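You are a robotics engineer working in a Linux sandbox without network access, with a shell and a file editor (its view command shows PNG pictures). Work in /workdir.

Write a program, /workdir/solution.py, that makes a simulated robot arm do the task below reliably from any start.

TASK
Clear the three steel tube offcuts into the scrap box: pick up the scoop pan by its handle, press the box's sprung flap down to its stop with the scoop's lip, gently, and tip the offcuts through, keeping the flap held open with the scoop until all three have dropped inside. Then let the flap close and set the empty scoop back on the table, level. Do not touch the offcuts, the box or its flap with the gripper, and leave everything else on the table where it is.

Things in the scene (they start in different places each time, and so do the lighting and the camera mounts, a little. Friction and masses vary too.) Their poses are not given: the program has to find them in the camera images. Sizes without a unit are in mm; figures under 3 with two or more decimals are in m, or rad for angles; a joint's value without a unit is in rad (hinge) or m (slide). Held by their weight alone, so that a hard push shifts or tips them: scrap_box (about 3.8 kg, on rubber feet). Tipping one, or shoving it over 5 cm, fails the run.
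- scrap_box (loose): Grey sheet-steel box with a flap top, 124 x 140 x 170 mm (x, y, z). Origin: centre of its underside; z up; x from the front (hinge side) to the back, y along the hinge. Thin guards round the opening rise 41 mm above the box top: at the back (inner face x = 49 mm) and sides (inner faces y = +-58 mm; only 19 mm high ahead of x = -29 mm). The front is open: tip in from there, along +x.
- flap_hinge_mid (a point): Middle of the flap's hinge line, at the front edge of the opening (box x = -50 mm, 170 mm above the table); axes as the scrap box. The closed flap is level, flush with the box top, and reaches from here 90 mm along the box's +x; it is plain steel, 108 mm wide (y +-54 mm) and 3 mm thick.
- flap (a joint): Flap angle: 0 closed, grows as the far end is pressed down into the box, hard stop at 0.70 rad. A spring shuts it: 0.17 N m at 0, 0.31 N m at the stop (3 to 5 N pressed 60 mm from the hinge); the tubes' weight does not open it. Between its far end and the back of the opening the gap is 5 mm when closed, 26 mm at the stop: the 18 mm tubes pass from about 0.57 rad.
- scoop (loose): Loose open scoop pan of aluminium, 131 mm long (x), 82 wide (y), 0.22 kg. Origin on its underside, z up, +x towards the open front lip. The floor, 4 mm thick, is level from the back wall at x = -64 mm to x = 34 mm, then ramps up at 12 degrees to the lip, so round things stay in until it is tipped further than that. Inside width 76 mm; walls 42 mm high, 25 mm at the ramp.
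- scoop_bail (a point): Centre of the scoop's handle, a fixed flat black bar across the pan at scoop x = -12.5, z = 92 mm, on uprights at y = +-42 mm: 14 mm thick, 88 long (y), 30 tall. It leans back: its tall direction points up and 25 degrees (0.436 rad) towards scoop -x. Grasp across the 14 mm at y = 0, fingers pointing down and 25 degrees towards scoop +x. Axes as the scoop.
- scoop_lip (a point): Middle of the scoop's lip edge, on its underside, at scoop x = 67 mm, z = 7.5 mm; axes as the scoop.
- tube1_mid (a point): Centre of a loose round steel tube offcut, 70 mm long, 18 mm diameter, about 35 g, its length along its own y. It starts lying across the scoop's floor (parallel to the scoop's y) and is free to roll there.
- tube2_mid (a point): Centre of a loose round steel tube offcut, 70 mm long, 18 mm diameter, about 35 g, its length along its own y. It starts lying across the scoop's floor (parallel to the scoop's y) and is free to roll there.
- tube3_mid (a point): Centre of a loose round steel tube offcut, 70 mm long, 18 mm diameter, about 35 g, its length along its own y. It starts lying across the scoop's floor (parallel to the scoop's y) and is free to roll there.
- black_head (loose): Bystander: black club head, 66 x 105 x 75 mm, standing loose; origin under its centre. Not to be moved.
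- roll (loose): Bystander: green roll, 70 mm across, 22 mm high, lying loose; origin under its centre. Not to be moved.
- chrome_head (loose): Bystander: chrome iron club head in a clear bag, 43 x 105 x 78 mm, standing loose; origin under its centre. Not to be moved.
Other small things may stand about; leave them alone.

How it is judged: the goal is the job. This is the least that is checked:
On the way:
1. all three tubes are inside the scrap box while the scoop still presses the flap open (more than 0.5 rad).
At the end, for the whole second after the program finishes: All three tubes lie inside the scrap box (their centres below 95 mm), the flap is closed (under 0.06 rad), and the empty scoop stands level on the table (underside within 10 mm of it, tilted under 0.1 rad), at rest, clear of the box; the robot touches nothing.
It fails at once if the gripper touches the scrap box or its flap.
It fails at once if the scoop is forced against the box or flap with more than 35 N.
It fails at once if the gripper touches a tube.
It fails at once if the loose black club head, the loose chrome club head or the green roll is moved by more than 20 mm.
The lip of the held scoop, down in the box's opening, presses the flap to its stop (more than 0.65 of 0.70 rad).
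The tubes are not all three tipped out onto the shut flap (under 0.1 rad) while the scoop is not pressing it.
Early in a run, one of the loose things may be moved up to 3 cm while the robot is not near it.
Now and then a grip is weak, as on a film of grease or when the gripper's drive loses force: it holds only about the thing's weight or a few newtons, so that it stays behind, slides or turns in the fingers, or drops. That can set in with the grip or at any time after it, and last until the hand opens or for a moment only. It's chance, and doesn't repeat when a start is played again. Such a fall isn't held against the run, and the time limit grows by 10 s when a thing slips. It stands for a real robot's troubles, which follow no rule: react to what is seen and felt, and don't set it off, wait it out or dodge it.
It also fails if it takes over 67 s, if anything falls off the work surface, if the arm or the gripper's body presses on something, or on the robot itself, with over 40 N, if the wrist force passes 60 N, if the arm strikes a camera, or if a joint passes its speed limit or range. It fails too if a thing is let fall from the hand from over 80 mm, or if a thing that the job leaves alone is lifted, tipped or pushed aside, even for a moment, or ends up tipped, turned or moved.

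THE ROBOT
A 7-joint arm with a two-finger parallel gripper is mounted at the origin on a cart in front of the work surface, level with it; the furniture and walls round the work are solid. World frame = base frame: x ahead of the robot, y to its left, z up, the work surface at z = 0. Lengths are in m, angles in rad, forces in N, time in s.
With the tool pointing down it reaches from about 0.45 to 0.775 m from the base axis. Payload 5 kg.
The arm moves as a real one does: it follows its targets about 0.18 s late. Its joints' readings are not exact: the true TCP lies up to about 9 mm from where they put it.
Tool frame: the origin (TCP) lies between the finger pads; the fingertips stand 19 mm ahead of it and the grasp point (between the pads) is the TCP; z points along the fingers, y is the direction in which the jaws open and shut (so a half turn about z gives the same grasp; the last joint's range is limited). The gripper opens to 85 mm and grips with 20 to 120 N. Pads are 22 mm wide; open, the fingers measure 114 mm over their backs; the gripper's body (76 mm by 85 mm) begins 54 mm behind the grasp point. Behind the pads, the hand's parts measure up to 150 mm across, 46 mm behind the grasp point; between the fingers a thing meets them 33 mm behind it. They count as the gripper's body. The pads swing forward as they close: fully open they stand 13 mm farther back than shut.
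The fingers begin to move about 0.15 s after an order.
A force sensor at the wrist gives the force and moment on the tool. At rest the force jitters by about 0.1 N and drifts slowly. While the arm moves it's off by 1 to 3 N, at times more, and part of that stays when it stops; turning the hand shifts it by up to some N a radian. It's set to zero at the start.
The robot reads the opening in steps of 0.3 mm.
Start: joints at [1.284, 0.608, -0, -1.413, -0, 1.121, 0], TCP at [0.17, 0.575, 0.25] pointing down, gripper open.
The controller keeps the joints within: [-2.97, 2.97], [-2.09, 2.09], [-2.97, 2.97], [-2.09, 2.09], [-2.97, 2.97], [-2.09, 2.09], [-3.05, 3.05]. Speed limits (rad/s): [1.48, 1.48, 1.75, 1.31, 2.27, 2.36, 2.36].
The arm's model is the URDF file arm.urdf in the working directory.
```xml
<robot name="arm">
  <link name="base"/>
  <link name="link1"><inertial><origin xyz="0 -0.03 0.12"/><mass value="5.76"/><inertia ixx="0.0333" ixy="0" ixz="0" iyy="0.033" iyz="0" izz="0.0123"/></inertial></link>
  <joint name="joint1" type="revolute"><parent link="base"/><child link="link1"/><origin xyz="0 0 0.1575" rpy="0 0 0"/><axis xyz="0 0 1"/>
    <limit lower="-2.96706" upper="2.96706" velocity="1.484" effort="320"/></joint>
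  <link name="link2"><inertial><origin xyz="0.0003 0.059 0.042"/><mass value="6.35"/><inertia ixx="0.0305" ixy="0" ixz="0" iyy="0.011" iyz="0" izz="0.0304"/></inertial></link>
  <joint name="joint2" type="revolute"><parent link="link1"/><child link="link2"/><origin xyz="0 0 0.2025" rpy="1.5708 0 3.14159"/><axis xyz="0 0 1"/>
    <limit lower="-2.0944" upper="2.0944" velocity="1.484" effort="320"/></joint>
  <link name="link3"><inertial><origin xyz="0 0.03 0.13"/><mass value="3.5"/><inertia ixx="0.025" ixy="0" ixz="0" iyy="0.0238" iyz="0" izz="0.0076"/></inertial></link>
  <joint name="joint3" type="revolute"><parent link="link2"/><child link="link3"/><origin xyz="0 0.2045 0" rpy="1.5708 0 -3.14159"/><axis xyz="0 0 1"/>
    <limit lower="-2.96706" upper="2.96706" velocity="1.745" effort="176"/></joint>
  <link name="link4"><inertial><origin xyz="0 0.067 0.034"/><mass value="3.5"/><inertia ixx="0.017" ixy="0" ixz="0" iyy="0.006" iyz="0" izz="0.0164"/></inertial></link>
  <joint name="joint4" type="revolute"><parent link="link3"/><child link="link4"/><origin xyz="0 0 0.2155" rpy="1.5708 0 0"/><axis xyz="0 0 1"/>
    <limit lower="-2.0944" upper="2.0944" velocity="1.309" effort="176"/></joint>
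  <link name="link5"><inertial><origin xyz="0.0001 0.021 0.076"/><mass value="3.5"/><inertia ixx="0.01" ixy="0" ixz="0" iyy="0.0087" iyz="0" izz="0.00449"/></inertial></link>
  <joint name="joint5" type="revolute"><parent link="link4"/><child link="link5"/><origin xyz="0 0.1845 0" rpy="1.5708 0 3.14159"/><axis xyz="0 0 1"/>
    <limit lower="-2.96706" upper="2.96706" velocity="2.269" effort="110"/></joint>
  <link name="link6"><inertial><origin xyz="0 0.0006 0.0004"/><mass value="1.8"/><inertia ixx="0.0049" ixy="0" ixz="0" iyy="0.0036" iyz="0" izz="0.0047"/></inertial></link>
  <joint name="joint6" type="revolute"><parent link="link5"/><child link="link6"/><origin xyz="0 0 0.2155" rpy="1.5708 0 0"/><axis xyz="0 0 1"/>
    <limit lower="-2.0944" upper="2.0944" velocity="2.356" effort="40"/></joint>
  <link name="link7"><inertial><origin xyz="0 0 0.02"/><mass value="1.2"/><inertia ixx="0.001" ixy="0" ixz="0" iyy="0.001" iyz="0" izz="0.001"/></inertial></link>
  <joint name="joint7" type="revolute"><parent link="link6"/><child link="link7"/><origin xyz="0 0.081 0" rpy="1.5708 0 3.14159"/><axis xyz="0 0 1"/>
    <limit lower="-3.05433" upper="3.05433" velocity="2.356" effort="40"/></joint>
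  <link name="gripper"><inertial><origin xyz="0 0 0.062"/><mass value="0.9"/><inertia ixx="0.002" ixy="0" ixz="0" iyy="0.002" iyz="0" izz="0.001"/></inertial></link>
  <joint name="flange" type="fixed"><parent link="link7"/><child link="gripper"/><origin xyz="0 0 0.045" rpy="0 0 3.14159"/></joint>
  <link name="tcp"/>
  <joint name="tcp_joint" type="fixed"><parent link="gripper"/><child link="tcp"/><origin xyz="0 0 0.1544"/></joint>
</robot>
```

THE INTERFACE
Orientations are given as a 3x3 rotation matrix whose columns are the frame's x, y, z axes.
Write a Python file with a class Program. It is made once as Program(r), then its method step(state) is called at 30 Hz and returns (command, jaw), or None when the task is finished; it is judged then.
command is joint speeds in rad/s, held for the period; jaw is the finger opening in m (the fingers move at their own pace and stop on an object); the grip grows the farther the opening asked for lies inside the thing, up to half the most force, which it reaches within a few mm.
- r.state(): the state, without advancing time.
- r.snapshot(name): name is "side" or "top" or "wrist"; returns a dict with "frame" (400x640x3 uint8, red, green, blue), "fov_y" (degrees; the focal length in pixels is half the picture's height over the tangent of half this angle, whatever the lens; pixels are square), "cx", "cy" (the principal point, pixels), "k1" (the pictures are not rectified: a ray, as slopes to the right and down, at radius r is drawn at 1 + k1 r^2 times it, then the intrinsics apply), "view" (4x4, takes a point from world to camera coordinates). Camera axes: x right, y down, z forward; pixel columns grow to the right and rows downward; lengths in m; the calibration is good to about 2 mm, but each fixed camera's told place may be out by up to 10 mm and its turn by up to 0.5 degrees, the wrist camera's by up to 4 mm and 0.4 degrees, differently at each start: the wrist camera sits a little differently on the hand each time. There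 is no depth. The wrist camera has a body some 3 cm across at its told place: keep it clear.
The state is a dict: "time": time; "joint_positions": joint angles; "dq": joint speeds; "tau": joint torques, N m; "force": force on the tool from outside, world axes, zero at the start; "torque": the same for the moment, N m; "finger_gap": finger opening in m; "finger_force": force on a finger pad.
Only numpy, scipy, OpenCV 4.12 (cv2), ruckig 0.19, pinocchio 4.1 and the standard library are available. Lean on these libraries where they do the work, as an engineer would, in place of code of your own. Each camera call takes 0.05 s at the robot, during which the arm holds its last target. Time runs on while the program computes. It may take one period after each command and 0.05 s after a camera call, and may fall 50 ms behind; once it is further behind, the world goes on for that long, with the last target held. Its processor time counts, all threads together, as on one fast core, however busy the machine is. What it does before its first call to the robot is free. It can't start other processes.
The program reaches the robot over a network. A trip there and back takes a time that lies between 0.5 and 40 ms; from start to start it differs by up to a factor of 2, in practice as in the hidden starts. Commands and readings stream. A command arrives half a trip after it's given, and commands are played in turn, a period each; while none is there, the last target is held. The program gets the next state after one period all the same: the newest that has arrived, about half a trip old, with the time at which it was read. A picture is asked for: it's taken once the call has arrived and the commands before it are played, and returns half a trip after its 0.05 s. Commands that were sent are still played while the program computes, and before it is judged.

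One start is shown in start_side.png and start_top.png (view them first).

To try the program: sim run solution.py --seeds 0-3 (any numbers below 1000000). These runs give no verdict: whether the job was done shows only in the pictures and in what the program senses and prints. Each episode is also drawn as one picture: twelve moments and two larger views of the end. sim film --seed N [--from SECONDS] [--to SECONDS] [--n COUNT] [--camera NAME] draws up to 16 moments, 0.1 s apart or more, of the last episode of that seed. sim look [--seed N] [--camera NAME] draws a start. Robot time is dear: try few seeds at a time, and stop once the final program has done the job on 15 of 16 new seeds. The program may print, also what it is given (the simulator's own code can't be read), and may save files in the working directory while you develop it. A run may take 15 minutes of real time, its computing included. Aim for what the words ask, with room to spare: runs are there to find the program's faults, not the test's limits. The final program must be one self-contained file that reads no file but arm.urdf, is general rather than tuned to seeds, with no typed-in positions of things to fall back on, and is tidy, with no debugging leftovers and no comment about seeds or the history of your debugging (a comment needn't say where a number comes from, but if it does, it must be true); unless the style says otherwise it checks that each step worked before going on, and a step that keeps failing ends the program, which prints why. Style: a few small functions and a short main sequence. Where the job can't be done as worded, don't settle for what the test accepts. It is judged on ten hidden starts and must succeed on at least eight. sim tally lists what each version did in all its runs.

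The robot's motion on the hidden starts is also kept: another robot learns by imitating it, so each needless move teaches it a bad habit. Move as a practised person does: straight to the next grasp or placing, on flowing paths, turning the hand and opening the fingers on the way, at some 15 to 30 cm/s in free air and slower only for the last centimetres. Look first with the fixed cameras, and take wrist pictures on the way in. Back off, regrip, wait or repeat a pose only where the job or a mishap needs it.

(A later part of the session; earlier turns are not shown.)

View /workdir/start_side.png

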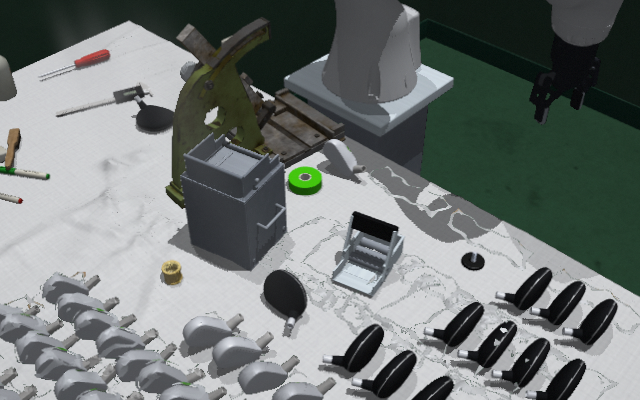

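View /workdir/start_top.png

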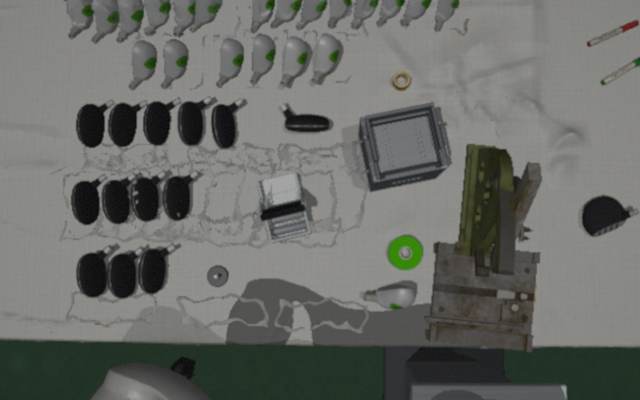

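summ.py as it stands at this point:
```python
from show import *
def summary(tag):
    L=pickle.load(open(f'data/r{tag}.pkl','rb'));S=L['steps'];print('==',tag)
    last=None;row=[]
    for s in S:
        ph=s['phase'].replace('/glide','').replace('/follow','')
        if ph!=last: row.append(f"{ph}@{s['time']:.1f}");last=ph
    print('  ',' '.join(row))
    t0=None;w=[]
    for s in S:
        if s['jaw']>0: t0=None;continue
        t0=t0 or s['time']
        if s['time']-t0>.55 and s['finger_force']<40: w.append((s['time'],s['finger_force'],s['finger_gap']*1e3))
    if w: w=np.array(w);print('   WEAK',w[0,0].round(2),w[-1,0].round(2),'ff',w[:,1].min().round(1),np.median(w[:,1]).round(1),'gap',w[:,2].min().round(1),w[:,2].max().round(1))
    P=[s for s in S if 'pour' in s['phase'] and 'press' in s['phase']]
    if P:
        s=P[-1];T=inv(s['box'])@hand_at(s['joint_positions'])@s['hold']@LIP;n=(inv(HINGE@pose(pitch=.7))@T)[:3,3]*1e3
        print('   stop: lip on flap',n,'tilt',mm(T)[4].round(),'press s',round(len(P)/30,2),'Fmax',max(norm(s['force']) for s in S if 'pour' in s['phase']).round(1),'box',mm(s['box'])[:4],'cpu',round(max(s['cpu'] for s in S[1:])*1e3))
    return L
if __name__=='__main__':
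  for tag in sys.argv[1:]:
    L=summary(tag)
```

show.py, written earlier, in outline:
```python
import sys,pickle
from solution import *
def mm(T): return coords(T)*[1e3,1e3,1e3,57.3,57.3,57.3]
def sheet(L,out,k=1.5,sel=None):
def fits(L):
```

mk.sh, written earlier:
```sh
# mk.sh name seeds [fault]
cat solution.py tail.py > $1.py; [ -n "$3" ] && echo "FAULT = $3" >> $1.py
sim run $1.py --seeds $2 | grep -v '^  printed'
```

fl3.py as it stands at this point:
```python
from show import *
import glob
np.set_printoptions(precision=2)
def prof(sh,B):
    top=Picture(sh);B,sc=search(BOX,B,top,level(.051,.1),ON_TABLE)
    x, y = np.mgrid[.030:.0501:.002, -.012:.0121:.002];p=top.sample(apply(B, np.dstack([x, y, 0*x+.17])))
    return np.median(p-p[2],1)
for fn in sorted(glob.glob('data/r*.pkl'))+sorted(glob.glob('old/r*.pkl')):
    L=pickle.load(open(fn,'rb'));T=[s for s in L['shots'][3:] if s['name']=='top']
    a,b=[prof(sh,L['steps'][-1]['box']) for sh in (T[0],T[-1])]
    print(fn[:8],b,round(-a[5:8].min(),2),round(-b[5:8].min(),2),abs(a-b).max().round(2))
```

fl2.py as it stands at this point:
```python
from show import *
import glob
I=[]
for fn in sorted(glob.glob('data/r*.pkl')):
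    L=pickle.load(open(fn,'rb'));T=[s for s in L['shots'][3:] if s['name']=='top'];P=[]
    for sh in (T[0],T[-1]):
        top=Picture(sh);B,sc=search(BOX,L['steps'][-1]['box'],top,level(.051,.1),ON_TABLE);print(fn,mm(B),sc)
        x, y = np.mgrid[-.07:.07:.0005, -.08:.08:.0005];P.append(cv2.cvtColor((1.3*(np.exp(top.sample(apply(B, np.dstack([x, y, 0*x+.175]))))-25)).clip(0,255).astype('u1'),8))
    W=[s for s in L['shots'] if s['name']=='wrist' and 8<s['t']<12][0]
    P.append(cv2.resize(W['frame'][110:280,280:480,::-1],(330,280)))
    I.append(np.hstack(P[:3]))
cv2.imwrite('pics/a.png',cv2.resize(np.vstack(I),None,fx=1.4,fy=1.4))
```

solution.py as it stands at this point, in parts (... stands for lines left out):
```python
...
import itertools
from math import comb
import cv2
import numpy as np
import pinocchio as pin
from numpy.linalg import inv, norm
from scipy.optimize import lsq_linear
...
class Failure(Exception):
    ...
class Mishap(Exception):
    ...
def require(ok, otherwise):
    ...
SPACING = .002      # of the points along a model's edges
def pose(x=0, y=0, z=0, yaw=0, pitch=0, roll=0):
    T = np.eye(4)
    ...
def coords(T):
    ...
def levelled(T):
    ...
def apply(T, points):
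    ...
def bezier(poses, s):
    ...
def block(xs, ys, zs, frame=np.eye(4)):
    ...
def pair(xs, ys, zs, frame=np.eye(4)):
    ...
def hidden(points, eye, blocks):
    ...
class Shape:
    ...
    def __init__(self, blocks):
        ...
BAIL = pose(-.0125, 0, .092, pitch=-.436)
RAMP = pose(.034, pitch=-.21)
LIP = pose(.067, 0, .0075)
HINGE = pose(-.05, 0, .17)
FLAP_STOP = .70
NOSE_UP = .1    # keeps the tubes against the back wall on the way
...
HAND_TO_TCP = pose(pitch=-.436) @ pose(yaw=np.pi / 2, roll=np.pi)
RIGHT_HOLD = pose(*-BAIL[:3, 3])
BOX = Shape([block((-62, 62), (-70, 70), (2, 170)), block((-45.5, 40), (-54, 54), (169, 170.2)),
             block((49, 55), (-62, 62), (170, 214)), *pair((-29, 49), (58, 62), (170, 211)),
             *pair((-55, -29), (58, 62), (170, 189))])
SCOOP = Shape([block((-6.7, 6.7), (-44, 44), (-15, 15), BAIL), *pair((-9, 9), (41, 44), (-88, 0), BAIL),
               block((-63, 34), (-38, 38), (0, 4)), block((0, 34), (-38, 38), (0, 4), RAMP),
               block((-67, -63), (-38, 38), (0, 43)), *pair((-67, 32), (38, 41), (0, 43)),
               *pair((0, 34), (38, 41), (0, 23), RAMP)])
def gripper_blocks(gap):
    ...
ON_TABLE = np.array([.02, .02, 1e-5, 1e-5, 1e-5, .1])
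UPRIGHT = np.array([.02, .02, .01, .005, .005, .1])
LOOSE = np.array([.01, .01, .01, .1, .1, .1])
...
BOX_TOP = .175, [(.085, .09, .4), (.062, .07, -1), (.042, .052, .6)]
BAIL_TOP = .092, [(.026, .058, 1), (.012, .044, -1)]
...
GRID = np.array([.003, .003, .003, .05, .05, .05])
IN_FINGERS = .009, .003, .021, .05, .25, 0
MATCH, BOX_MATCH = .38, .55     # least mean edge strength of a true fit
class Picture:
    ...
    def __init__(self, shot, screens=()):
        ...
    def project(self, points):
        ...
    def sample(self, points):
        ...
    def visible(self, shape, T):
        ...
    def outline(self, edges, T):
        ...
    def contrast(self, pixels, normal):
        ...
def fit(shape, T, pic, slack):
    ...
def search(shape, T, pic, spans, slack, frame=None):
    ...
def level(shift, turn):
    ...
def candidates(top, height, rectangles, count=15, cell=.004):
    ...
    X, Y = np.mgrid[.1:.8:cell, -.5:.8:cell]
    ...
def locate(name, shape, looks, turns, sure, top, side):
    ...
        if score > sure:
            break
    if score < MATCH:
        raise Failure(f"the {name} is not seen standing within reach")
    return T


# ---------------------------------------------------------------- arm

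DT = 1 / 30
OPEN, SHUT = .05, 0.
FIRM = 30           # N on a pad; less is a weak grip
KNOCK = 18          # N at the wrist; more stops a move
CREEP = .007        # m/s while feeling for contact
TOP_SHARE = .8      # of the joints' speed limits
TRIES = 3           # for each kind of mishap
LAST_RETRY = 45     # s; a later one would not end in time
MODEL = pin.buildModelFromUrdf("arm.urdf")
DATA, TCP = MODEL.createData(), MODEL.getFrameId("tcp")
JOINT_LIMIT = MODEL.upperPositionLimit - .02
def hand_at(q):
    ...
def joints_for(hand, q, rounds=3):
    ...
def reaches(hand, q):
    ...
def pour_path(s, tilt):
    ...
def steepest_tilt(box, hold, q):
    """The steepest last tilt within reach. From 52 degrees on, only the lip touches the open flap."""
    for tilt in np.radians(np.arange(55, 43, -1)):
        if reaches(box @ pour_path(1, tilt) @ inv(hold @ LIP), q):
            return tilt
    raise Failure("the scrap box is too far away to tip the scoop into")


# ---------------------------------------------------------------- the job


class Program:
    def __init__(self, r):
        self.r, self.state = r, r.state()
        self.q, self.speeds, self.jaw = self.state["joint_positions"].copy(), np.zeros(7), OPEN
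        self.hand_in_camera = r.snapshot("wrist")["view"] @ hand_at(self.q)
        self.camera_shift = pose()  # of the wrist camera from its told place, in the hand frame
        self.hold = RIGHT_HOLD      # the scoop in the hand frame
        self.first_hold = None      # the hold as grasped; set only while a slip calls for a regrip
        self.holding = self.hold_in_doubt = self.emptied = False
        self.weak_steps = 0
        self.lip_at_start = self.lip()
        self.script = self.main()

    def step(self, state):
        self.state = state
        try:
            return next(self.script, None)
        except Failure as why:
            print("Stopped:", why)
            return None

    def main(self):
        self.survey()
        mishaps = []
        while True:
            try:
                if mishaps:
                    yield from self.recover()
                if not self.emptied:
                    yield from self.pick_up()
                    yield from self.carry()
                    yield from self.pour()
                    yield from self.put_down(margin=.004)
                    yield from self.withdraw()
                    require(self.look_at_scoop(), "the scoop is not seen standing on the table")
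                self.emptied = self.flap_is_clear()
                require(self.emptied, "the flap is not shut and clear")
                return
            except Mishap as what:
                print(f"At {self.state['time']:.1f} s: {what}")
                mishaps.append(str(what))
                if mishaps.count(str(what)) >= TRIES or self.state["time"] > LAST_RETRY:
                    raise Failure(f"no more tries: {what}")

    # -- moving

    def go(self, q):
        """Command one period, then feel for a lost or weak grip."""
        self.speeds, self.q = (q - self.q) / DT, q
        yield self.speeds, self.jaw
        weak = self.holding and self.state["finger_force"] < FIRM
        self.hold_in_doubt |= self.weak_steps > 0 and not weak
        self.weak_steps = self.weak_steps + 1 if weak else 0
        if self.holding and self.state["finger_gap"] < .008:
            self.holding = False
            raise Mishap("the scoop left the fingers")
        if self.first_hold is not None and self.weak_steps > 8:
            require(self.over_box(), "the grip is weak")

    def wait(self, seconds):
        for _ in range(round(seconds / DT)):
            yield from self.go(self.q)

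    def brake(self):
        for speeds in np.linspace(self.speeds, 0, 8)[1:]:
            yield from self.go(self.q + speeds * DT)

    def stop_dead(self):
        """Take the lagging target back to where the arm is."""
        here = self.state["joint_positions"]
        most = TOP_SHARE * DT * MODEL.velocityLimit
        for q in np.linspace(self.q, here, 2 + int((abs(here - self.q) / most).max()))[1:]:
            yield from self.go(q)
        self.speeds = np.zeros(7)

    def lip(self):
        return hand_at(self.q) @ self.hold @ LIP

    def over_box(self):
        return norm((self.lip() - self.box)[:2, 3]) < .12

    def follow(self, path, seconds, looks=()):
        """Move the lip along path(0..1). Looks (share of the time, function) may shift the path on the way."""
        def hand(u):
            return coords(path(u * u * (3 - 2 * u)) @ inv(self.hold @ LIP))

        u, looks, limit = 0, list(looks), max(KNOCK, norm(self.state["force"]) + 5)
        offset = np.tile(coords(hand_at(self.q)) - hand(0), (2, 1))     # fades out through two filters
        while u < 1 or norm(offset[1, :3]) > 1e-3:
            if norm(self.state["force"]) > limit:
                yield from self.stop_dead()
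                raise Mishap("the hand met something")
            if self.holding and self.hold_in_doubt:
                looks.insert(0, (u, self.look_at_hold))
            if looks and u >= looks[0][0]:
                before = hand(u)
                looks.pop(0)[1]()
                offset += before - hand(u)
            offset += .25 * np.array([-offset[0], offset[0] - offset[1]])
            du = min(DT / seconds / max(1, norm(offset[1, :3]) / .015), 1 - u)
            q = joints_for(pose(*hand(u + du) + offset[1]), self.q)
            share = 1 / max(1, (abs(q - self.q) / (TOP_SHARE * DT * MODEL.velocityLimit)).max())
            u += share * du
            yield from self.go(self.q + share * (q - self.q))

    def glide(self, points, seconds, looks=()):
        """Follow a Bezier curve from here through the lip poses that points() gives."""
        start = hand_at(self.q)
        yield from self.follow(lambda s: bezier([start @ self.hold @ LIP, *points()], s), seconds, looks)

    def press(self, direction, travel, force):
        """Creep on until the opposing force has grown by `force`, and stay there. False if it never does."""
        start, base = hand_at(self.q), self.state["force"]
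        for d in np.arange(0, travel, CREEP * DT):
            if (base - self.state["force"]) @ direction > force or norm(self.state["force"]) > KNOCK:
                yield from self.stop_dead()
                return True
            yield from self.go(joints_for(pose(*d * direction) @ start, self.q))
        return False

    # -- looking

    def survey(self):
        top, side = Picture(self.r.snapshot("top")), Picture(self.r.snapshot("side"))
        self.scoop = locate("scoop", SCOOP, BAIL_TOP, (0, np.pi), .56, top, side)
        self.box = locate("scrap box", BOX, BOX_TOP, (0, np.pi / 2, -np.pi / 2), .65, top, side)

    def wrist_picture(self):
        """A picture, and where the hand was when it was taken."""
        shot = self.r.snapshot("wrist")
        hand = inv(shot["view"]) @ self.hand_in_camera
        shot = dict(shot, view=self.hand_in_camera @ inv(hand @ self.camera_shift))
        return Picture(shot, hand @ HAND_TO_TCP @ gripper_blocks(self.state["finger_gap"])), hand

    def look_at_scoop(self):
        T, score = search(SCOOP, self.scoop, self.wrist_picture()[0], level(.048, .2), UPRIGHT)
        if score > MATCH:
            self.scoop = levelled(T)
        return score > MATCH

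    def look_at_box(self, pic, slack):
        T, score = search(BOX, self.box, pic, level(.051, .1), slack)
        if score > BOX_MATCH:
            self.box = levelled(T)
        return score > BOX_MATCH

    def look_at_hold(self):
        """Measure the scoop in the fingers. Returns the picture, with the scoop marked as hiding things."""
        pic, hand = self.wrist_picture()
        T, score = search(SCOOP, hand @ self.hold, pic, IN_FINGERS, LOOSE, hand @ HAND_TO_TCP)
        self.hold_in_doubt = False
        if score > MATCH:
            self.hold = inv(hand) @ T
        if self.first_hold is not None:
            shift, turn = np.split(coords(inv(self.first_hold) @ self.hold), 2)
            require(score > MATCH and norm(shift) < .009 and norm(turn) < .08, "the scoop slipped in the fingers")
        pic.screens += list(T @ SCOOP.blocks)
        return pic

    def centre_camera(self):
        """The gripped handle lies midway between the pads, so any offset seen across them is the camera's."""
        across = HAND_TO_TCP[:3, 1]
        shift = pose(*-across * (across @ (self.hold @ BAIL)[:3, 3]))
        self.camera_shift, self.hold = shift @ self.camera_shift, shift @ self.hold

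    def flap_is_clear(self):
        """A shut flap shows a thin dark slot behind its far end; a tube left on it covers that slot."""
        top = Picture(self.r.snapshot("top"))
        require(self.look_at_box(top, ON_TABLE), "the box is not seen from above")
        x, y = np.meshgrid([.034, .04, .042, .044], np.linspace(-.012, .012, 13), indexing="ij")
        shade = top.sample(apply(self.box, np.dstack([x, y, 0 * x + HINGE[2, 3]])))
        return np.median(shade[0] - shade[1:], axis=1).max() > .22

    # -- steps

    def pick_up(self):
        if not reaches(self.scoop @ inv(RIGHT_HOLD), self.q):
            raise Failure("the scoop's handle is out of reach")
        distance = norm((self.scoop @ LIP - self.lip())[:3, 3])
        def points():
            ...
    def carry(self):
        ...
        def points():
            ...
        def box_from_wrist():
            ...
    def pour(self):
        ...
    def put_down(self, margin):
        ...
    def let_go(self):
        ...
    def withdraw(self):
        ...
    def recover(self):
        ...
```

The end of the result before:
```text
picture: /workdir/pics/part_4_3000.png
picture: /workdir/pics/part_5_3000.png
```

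```bash
cd /workdir && sh mk.sh d0 3000 | tee o1; ls -t data | head -1
```

View /workdir/pics/part_4_3000.png

```text
seed 3000: ran (49.41 s, 0.22 s of it while the program computed)
  peaks (forces smoothed over 0.04 s; joint_speed as a share of its limit): {'wrist_N': 9.98, 'joint_speed': 0.65}
    log 16396497
    At 15.6 s: the flap is not shut and clear
    At 30.2 s: the flap is not shut and clear
    At 33.1 s: the grip is weak
    At 33.5 s: the scoop left the fingers
seed 3000 drawn, picture: /workdir/pics/film_86_3000.png
1 run
r16396497.pkl
```

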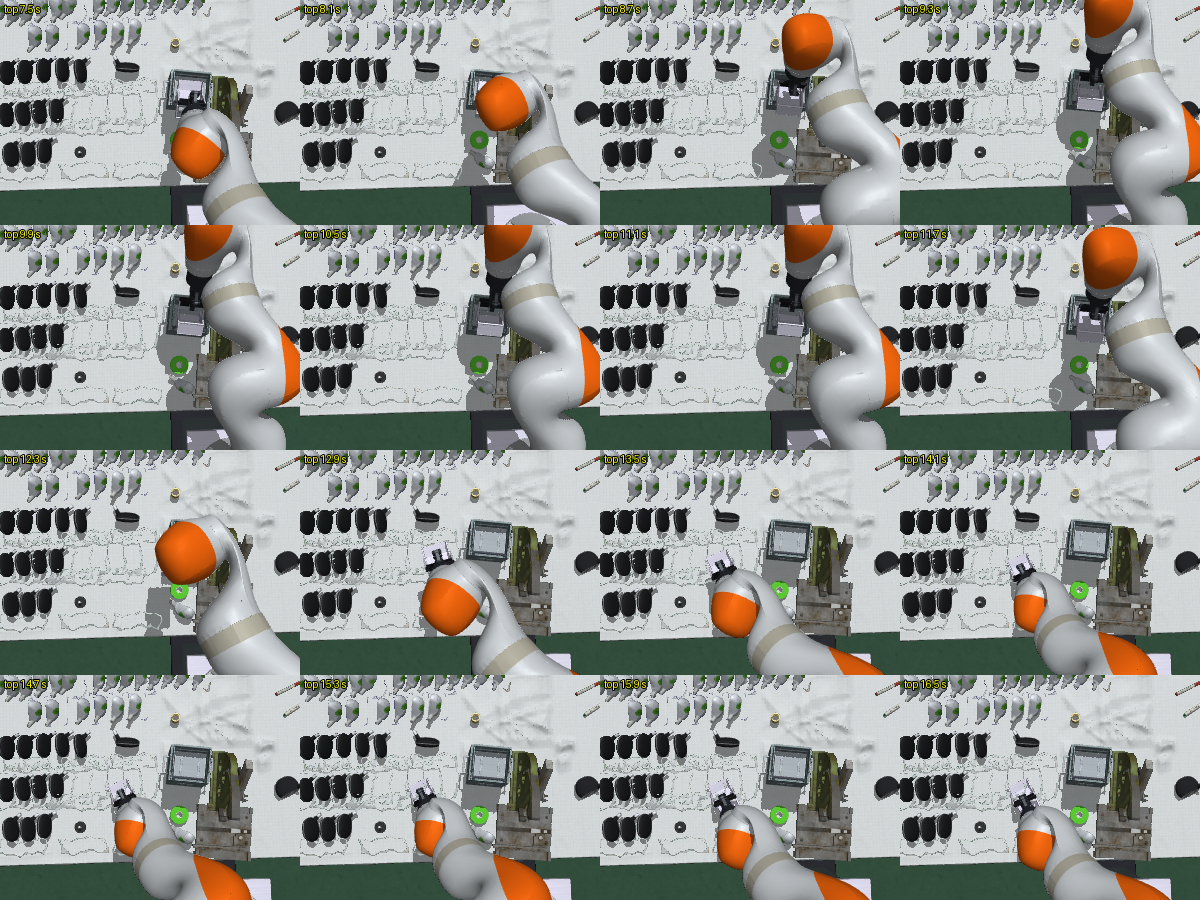

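```bash
cd /workdir && python summ.py 16396497; python show.py 16396497 32 37 4 b | tail -62; cat fl3.py; cat > t7.py <<'E'
from show import *
import glob
I=[];P=[]
for fn in ['data/r16396497.pkl']+sorted(glob.glob('data/r*.pkl')+glob.glob('old/r*.pkl')):
    L=pickle.load(open(fn,'rb'))
    for f in [f for f in L['fits'] if f['shape']=='box' and L['shots'][f['shot']]['name']=='top' and f['shot']>2][-3 if '16396497' in fn else -1:]:
        top=Picture(L['shots'][f['shot']]);T=f['T']
        x,y=np.meshgrid(np.arange(.06,-.06,-.001),np.arange(.06,-.06,-.001),indexing='ij')
        im=np.exp(top.sample(apply(T,np.dstack([x,y,0*x+.17]))))-25;im=cv2.resize(im.clip(0,255).astype('u1'),None,fx=2,fy=2)
        x,y=np.meshgrid([.034,.04,.042,.044],np.linspace(-.012,.012,13),indexing='ij');sh=top.sample(apply(T,np.dstack([x,y,0*x+.17])));v=np.median(sh[0]-sh[1:],axis=1).max()
        cv2.putText(im,f'{fn[-10:-4]} {v:.2f}',(40,200),0,.6,255,2);I.append(im)
I+=[0*I[0]]*(-len(I)%8);cv2.imwrite('pics/a.png',np.vstack([np.hstack(I[i:i+8]) for i in range(0,len(I),8)]))
E
python t7.py
```

View /workdir/pics/a.png

```text
== 16396497
   pick_up/go@0.1 pick_up/wait/go@3.0 carry/go@3.6 pour/go@7.1 pour/press/go@9.3 pour/press/stop_dead/go@10.4 pour/wait/go@10.4 put_down/go@10.7 put_down/press/go@14.1 put_down/press/stop_dead/go@14.6 put_down/let_go/wait/go@14.7 withdraw/go@15.0 recover/brake/go@15.6 recover/let_go/wait/go@15.9 pick_up/go@16.3 pick_up/wait/go@17.6 carry/go@18.2 pour/go@21.7 pour/press/go@23.9 pour/press/stop_dead/go@24.9 pour/wait/go@24.9 put_down/go@25.2 put_down/press/go@28.6 put_down/press/stop_dead/go@29.2 put_down/let_go/wait/go@29.2 withdraw/go@29.6 recover/brake/go@30.2 recover/let_go/wait/go@30.5 pick_up/go@30.8 pick_up/wait/go@32.1 carry/go@32.7 recover/brake/go@33.1 recover/put_down/go@33.3 recover/brake/go@33.5 recover/let_go/wait/go@33.7 pick_up/go@34.0 pick_up/wait/go@35.2 carry/go@35.8 pour/go@39.3 pour/press/go@41.6 pour/press/stop_dead/go@42.6 pour/wait/go@42.7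 put_down/go@43.0 put_down/press/go@46.4 put_down/press/stop_dead/go@47.0 put_down/let_go/wait/go@47.1 withdraw/go@47.4 @48.0
   WEAK 32.81 37.02 ff 0.0 12.2 gap 0.0 13.7
   stop: lip on flap [59.3  0.1 -5.6] tilt 55.0 press s 3.23 Fmax 10.4 box [583.2 151.3   0.1  -7.7] cpu 74
23 21.0 wrist scoop [538.4 156.0 228.5  -6.9  -5.8  -0.2] 0.62 [ 1.0  0.1  3.6  0.0 -0.3 -0.6]
23 21.0 wrist box [582.2 152.0   1.7  -9.1  -0.3   0.0] 0.7 
24 25.2 wrist scoop [530.8 159.8 179.6  -8.9  54.6  -0.2] 0.63 [ 1.7 -0.4  3.6  0.1 -0.5 -0.9]
25 27.9 wrist scoop [484.0 382.4 132.7  21.8   0.4   0.3] 0.69 [ 0.9  0.0  3.8  0.0 -0.2 -0.6]
26 30.2 wrist scoop [485.2 390.4  -5.1  23.1  -0.5  -0.1] 0.63 [ 25.9  -0.7 -50.9   0.1  -0.7  -0.7]
27 30.2 top box [573.3 159.6   1.7  -6.7  -0.0   0.0] 0.72 
28 30.8 wrist scoop [485.6 390.7  -5.2  23.1  -0.4  -0.1] 0.65 [ 33.8  -0.5 -66.4   0.2  -0.7  -0.7]
29 31.4 wrist scoop [485.0 390.4  -4.5  23.0  -0.5  -0.1] 0.64 [ 21.4  -0.2 -42.0   0.0  -0.6  -0.4]
30 31.6 wrist scoop [484.3 390.1  -3.5  23.1  -0.5  -0.1] 0.59 [ 13.1  -0.1 -24.9   0.0  -0.5  -0.2]
31 31.8 wrist scoop [484.5 390.0  -3.5  23.0  -0.6  -0.1] 0.57 [  7.6  -0.2 -12.5  -0.0  -0.6  -0.1]
32 32.7 wrist scoop [484.6 389.9  -1.7  23.0  -0.3  -0.7] 0.59 [ 1.5 -0.3  2.7 -0.1 -0.3 -0.7]
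33 33.3 wrist scoop [492.9 395.2   5.5  22.9   0.0  -0.9] 0.53 [ 10.9   1.4 -22.9  -0.2   1.0  -1.0]
34 34.0 wrist scoop [504.6 398.7  -4.1  23.2  -0.6  -0.1] 0.66 [ 24.3   0.4 -42.6   0.1   0.6  -0.4]
35 34.5 wrist scoop [504.0 398.3  -3.8  23.2  -0.6  -0.1] 0.61 [ 16.8   0.1 -29.8   0.1   0.1  -0.2]
36 34.7 wrist scoop [503.5 398.1  -2.9  23.1  -0.6  -0.1] 0.57 [ 10.0   0.0 -17.0  -0.0  -0.4  -0.1]
37 34.9 wrist scoop [503.2 397.9  -2.6  23.1  -0.5  -0.0] 0.59 [ 5.6 -0.1 -8.4 -0.1 -0.5 -0.0]
38 35.8 wrist scoop [503.5 398.0  -1.4  23.1  -0.3  -0.6] 0.61 [ 1.6 -0.2  2.3 -0.0 -0.2 -0.6]
39 36.3 wrist scoop [503.2 397.6  32.6  23.0  -1.1  -0.6] 0.63 [ 1.3 -0.1  2.6 -0.0 -0.2 -0.7]
40 37.0 wrist scoop [509.8 365.4 190.1  18.9  -4.6   0.0] 0.68 [ 3.4  0.7 -1.3  0.2 -0.3 -0.4]
41 37.2 side box [577.3 149.2   1.7  -6.8  -0.0  -0.0] 0.73 
42 38.2 wrist scoop [534.6 167.6 259.8  -5.4  -5.6   0.1] 0.63 [ 3.5  0.7 -2.1 -0.0 -0.2 -0.3]
42 38.2 wrist box [583.2 151.7   1.5  -7.5  -0.2   0.4] 0.76 
43 38.7 wrist scoop [539.4 156.9 228.1  -7.0  -5.7   0.5] 0.61 [ 3.5  1.0 -2.1  0.1 -0.2  0.1]
43 38.7 wrist box [583.2 151.3   0.1  -7.7  -0.3   0.4] 0.77 
44 43.0 wrist scoop [531.3 157.9 177.9  -7.3  54.9  -0.4] 0.61 [ 4.0  0.5 -2.1  0.3 -0.2 -0.6]
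45 45.7 wrist scoop [503.7 390.4 130.3  21.9   0.1   0.7] 0.69 [ 3.3  0.9 -1.7  0.1 -0.2  0.1]
46 48.0 wrist scoop [505.3 398.5  -4.8  23.2  -0.5  -0.2] 0.65 [ 28.3   0.5 -56.0   0.2  -0.7  -0.0]
47 48.0 top box [573.5 159.6   0.1  -6.6  -0.0   0.0] 0.72 
32.06 ick_up/glide/follow/go [-58.8 250.9   6.6  29.8   0.0  -0.0] F [-0.5  0.2 -0.5] M [-18.7  42.7   0.9] gap 50.0 ff 0 cpu 0
32.19 pick_up/wait/go        [-57.5 251.5   3.5  29.8   0.0  -0.0] F [-0.4  0.0 -0.6] M [-18.8  42.8   0.6] gap 50.0 ff 0 cpu 0
32.33 pick_up/wait/go        [-57.1 251.7   2.4  29.8  -0.0  -0.0] F [-0.2 -0.1 -0.5] M [-20.0  43.7   0.1] gap 44.2 ff 0 cpu 0
32.46 pick_up/wait/go        [-57.0 251.8   2.2  29.8  -0.0  -0.0] F [-0.5 -0.3 -0.3] M [-19.0  44.4   1.2] gap 24.1 ff 0 cpu 0
32.59 pick_up/wait/go        [-56.8 251.9   2.2  29.8  -0.0   0.0] F [-0.3 -0.6  2.2] M [-10.4   4.3  -5.3] gap 13.4 ff 58 cpu 0
32.73 carry/glide/follow/go  [-57.0 251.6   4.4  29.7  -0.3  -0.7] F [-0.3 -0.5  2.6] M [-11.5   5.5  -1.6] gap 13.4 ff 58 cpu 33
32.91 carry/glide/follow/go  [-57.1 251.3   4.6  29.7  -0.3  -0.7] F [-0.3  0.0 -1.6] M [-22.5  51.4   1.2] gap 13.7 ff 13 cpu 0
33.04 carry/glide/follow/go  [-57.3 251.2   9.5  29.7  -0.4  -0.7] F [-0.3 -0.5 -2.6] M [-24.3  57.5  -0.4] gap 13.7 ff 13 cpu 0
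33.17 recover/brake/go       [-57.2 251.3  23.0  29.7  -0.8  -0.6] F [-0.2 -0.9 -1.8] M [-23.5  52.9  -0.1] gap 13.7 ff 8 cpu 0
33.31 t_down/glide/follow/go [-49.2 257.7  11.3  29.6   0.0  -0.9] F [-0.1  0.3 -0.1] M [-24.8  55.7  -0.7] gap 13.4 ff 13 cpu 37
33.49 recover/brake/go       [-49.3 257.6  20.0  29.6  -0.2  -0.8] F [0.0 0.6 0.2] M [-18.8  44.8  -0.8] gap 0.9 ff 0 cpu 0
33.62 recover/brake/go       [-49.9 257.1  21.1  29.6  -0.2  -0.8] F [-0.4  0.1 -0.1] M [-18.4  44.6  -1.2] gap 0.0 ff 0 cpu 0
33.76 recover/let_go/wait/go [-58.0 250.6  46.0  29.8  -1.2   0.2] F [-0.1  0.3 -0.1] M [-20.0  48.0  -1.2] gap 0.0 ff 0 cpu 0
33.89 recover/let_go/wait/go [-58.1 250.4  46.1  29.8  -1.2   0.3] F [-0.4  0.3  0.1] M [-19.9  45.3  -1.0] gap 5.8 ff 0 cpu 0
34.02 ick_up/glide/follow/go [-58.2 250.4  46.1  29.8  -1.2   0.3] F [-0.2  0.3 -0.0] M [-19.6  44.8  -1.0] gap 25.9 ff 0 cpu 36
34.22 ick_up/glide/follow/go [-58.1 250.5  45.8  29.8  -1.1   0.3] F [-0.7  0.4  0.1] M [-20.3  45.9  -1.0] gap 50.0 ff 0 cpu 0
34.35 ick_up/glide/follow/go [-56.5 251.6  42.6  29.8  -1.0   0.2] F [-0.5 -0.4  0.6] M [-22.3  45.0  -0.9] gap 50.0 ff 0 cpu 0
34.48 ick_up/glide/follow/go [-53.0 253.8  35.3  29.8  -0.7   0.2] F [ 0.0 -0.2  0.3] M [-21.7  42.2   1.1] gap 50.0 ff 0 cpu 0
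34.67 ick_up/glide/follow/go [-47.8 257.1  24.4  29.9  -0.3   0.1] F [-0.7 -0.7  0.3] M [-18.0  44.6   1.5] gap 50.0 ff 0 cpu 1
34.85 ick_up/glide/follow/go [-43.9 259.4  15.3  29.9  -0.1   0.0] F [-0.7  0.2 -0.1] M [-20.6  43.2  -0.2] gap 50.0 ff 0 cpu 0
35.04 ick_up/glide/follow/go [-41.2 260.9   8.5  29.9  -0.0   0.0] F [-0.5  0.1 -0.3] M [-19.3  42.5  -2.4] gap 50.0 ff 0 cpu 0
35.17 pick_up/wait/go        [-40.1 261.6   5.3  29.9  -0.0  -0.0] F [-0.7  0.0 -0.3] M [-18.0  42.6   0.3] gap 50.0 ff 0 cpu 0
35.31 pick_up/wait/go        [-39.3 262.0   3.5  29.9  -0.0   0.0] F [-0.2 -0.1 -0.1] M [-19.2  42.4   1.2] gap 50.0 ff 0 cpu 0
35.44 pick_up/wait/go        [-39.2 262.0   2.9  29.8   0.0  -0.0] F [-0.2  0.1 -0.2] M [-18.3  42.9  -0.1] gap 34.2 ff 0 cpu 0
35.58 pick_up/wait/go        [-39.1 262.0   2.8  29.8   0.0  -0.0] F [-0.6  0.2 -1.5] M [-28.1  62.6  -1.0] gap 14.3 ff 1 cpu 0
35.71 pick_up/wait/go        [-39.0 262.2   3.0  29.8  -0.0   0.0] F [-0.2 -0.1  2.5] M [-9.9  6.0 -4.0] gap 13.4 ff 58 cpu 0
35.89 carry/glide/follow/go  [-39.1 261.9   4.7  29.8  -0.3  -0.6] F [ 0.1 -0.0  1.8] M [-11.1   4.8  -3.7] gap 13.4 ff 58 cpu 0
36.02 carry/glide/follow/go  [-39.4 261.7   6.3  29.8  -0.3  -0.6] F [ 0.2 -0.0 -4.0] M [-26.3  62.2   0.8] gap 13.4 ff 58 cpu 0
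36.16 carry/glide/follow/go  [-39.4 261.6  15.4  29.8  -0.5  -0.6] F [-0.6 -0.4 -3.5] M [-29.2  62.7  -0.2] gap 13.4 ff 58 cpu 0
36.29 carry/glide/follow/go  [-39.3 261.6  33.6  29.8  -1.0  -0.6] F [-0.2 -0.0 -3.9] M [-29.9  65.5   0.6] gap 13.4 ff 58 cpu 0
36.48 carry/glide/follow/go  [-39.1 260.8  67.3  29.7  -1.8  -0.5] F [-0.6 -0.4 -3.5] M [-30.6  67.1  -1.6] gap 13.4 ff 58 cpu 0
36.62 carry/glide/follow/go  [-38.6 258.7  93.6  29.4  -2.4  -0.4] F [-0.2 -0.2 -3.3] M [-27.1  66.6  -0.9] gap 13.4 ff 58 cpu 0
36.75 carry/glide/follow/go  [-37.0 253.8 127.3  28.9  -3.2  -0.3] F [-1.5  1.1 -2.2] M [-26.6  68.4   0.3] gap 13.4 ff 58 cpu 0
36.88 carry/glide/follow/go  [-34.4 244.1 162.8  27.7  -3.8  -0.2] F [-0.1  0.8 -3.0] M [-23.5  69.0   1.5] gap 13.4 ff 59 cpu 0
from show import *
import glob
np.set_printoptions(precision=2)
def prof(sh,B):
    top=Picture(sh);B,sc=search(BOX,B,top,level(.051,.1),ON_TABLE)
    x, y = np.mgrid[.030:.0501:.002, -.012:.0121:.002];p=top.sample(apply(B, np.dstack([x, y, 0*x+.17])))
    return np.median(p-p[2],1)
for fn in sorted(glob.glob('data/r*.pkl'))+sorted(glob.glob('old/r*.pkl')):
    L=pickle.load(open(fn,'rb'));T=[s for s in L['shots'][3:] if s['name']=='top']
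    a,b=[prof(sh,L['steps'][-1]['box']) for sh in (T[0],T[-1])]
    print(fn[:8],b,round(-a[5:8].min(),2),round(-b[5:8].min(),2),abs(a-b).max().round(2))
```

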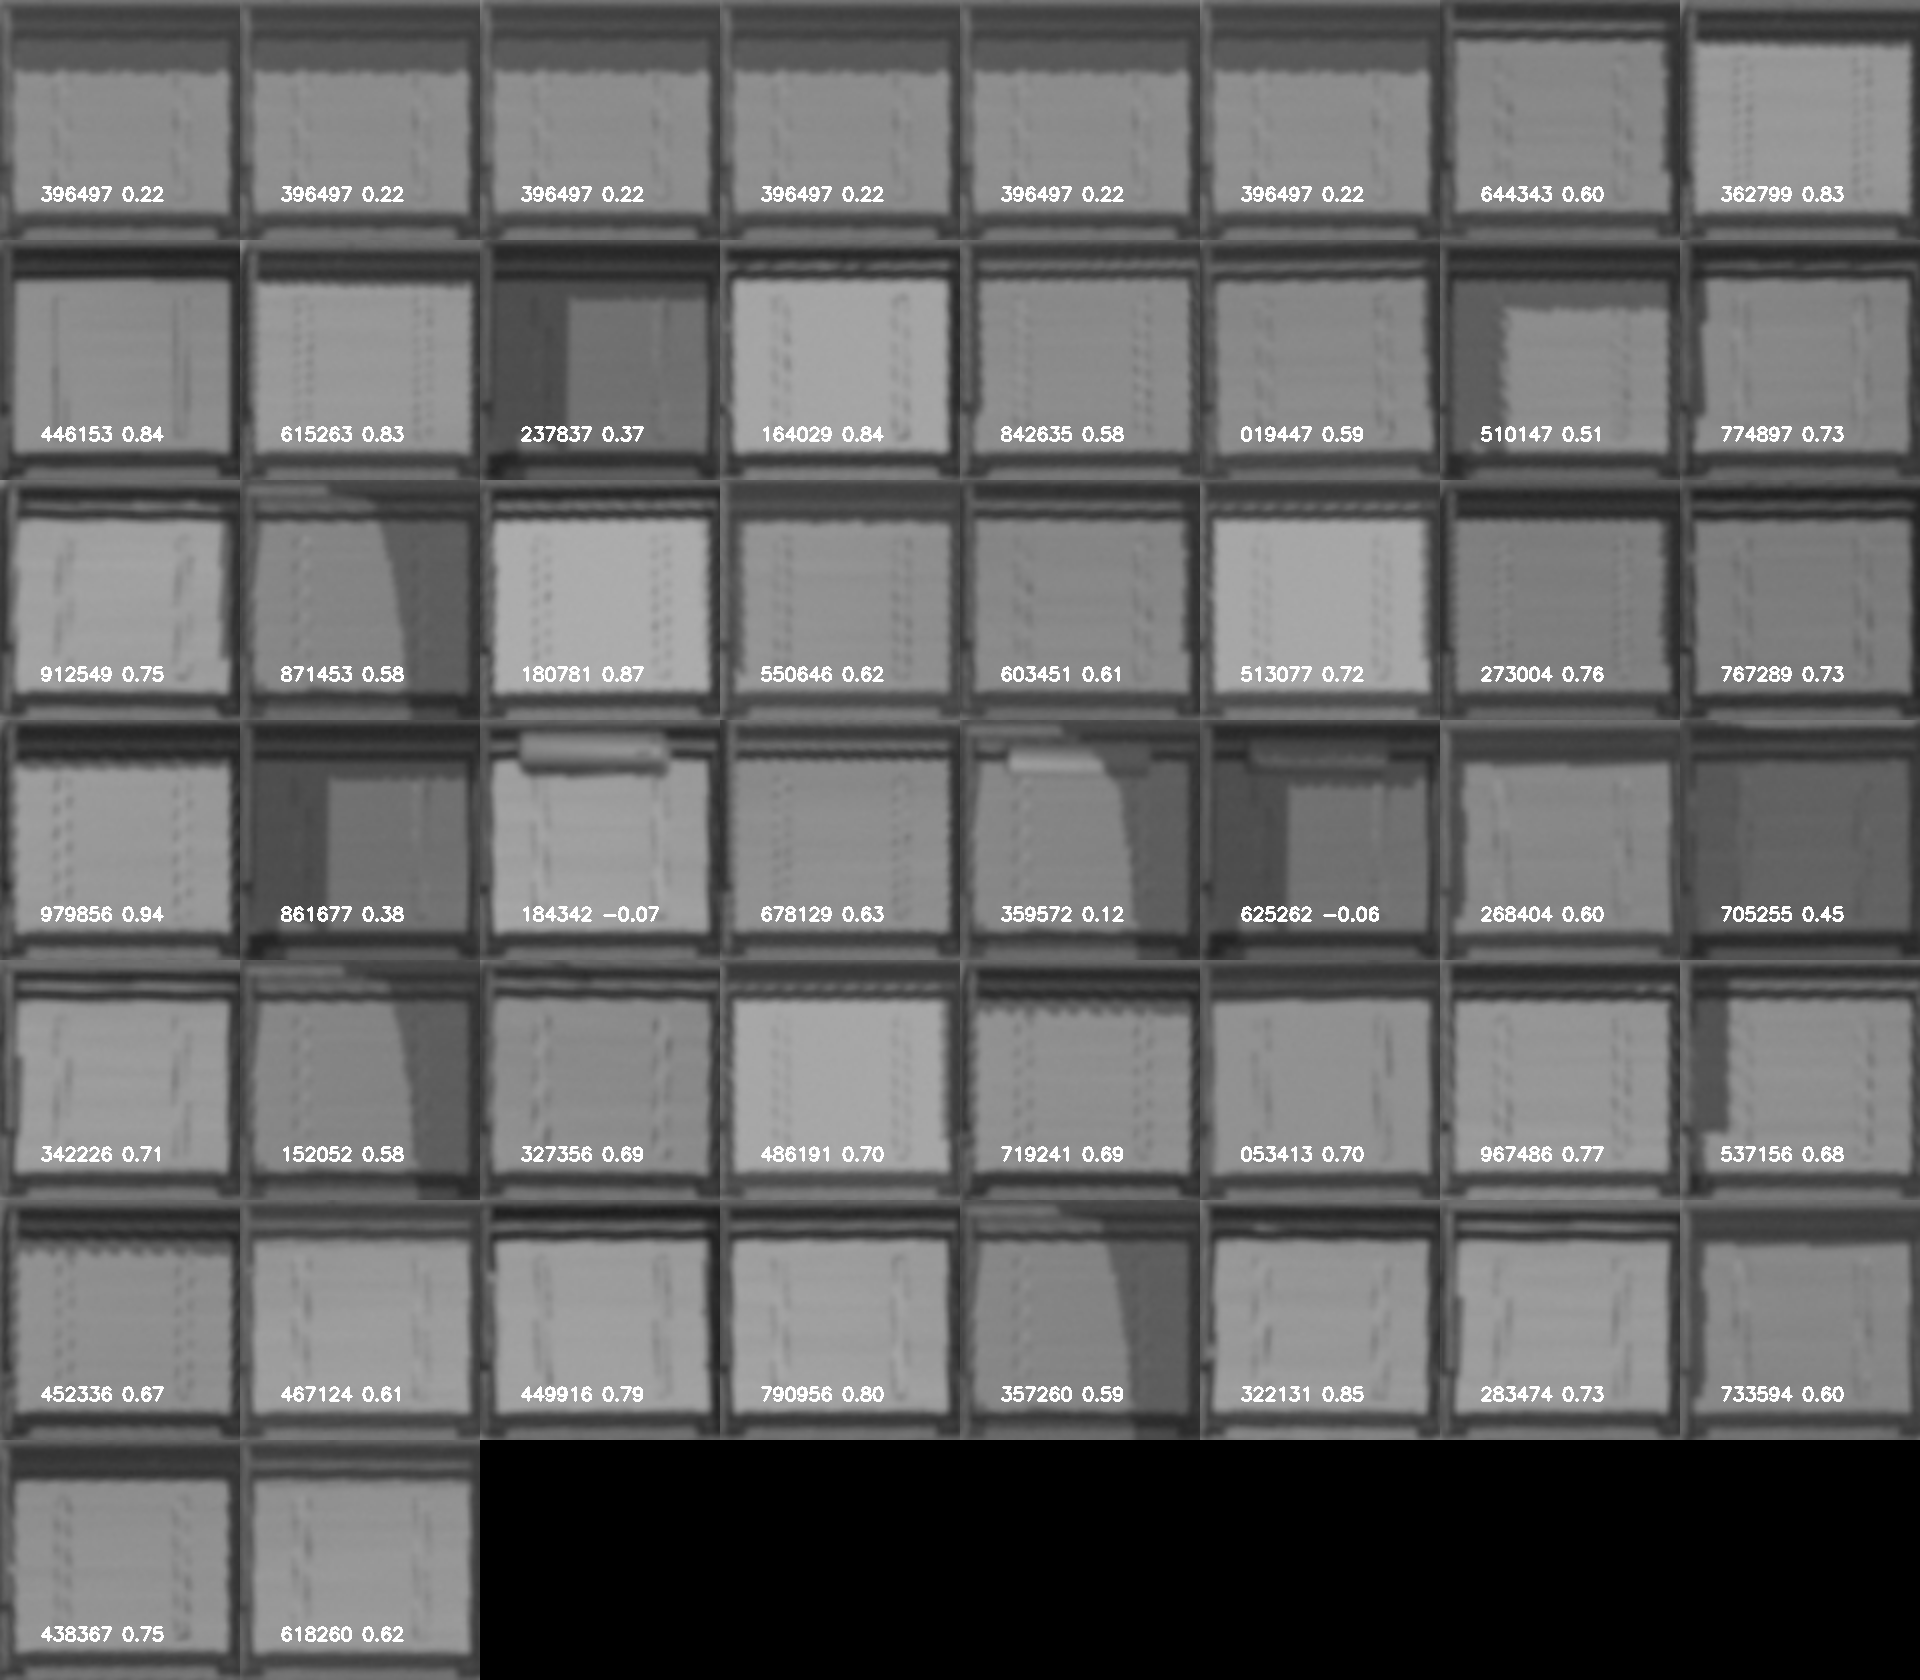

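```bash
cd /workdir && python - <<'E'
s=open('solution.py').read()
def rep(a,b):
    global s
    assert s.count(a)==1,a
    s=s.replace(a,b)
rep('''    return T


# ---------------------------------------------------------------- arm
''','''    return T


def slot_darkness(top, box):
    """A shut flap shows a thin dark slot behind its far end; a tube left on it covers that slot."""
    box = search(BOX, box, top, level(.024, .05), ON_TABLE)[0]
    x, y = np.meshgrid([.034, .04, .042, .044], np.linspace(-.012, .012, 13), indexing="ij")
    shade = top.sample(apply(box, np.dstack([x, y, 0 * x + HINGE[2, 3]])))
    return np.median(shade[0] - shade[1:], axis=1).max()


# ---------------------------------------------------------------- arm
''')
i=s.index('    def flap_is_clear');j=s.index('    # -- steps')
s=s[:i]+'''    def flap_is_clear(self):
        top = Picture(self.r.snapshot("top"))
        require(self.look_at_box(top, ON_TABLE), "the box is not seen from above")
        return slot_darkness(top, self.box) > min(.2, self.bare_slot / 2)

'''+s[j:]
rep('''.65, top, side)
''','''.65, top, side)
        self.bare_slot = max(self.bare_slot, slot_darkness(top, self.box))
''')
rep('''        self.weak_steps = 0
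        self.lip_at''','''        self.weak_steps = 0
        self.bare_slot = 0          # darkness of the flap's slot with no tube on it
        self.lip_at''')
open('solution.py','w').write(s)
E
cat > t7.py <<'E'
from show import *
import glob
for fn in sorted(glob.glob('data/r*.pkl')+glob.glob('old/r*.pkl')):
    L=pickle.load(open(fn,'rb'));F=[f for f in L['fits'] if f['shape']=='box' and L['shots'][f['shot']]['name']=='top' and f['shot']>2]
    if not F: continue
    g={s['name']:s for s in L['shots'][:3]};top,side=Picture(g['top']),Picture(g['side'])
    b=slot_darkness(top,locate('b',BOX,BOX_TOP,(0,np.pi/2,-np.pi/2),.65,top,side));f=F[-1];e=slot_darkness(Picture(L['shots'][f['shot']]),f['T'])
    print(fn[-10:-4],f'{b:.2f} {e:.2f}','' if e>min(.2,b/2) else 'ALARM',end=' | ')
E
python t7.py
```

```text
396497 0.22 0.22  | 644343 0.59 0.61  | 362799 0.82 0.83  | 446153 0.83 0.84  | 615263 0.82 0.82  | 237837 0.36 0.37  | 164029 0.84 0.84  | 842635 0.58 0.58  | 019447 0.59 0.62  | 510147 0.51 0.51  | 774897 0.72 0.72  | 912549 0.76 0.75  | 871453 0.39 0.59  | 180781 0.86 0.88  | 550646 0.63 0.62  | 603451 0.59 0.61  | 513077 0.74 0.72  | 273004 0.76 0.75  | 767289 0.76 0.75  | 979856 0.94 0.95  | 861677 0.36 0.37  | 184342 0.79 -0.07 ALARM | 678129 0.64 0.63  | 359572 0.39 0.13 ALARM | 625262 0.36 -0.06 ALARM | 268404 0.58 0.60  | 705255 0.59 0.44  | 342226 0.72 0.71  | 152052 0.39 0.59  | 327356 0.66 0.70  | 486191 0.74 0.70  | 719241 0.67 0.69  | 053413 0.70 0.70  | 967486 0.72 0.79  | 537156 0.67 0.69  | 452336 0.67 0.68  | 467124 0.61 0.61  | 449916 0.81 0.83  | 790956 0.79 0.80  | 357260 0.39 0.59  | 322131 0.82 0.85  | 283474 0.72 0.71  | 733594 0.58 0.60  | 438367 0.73 0.75  | 618260 0.61 0.62  |
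```

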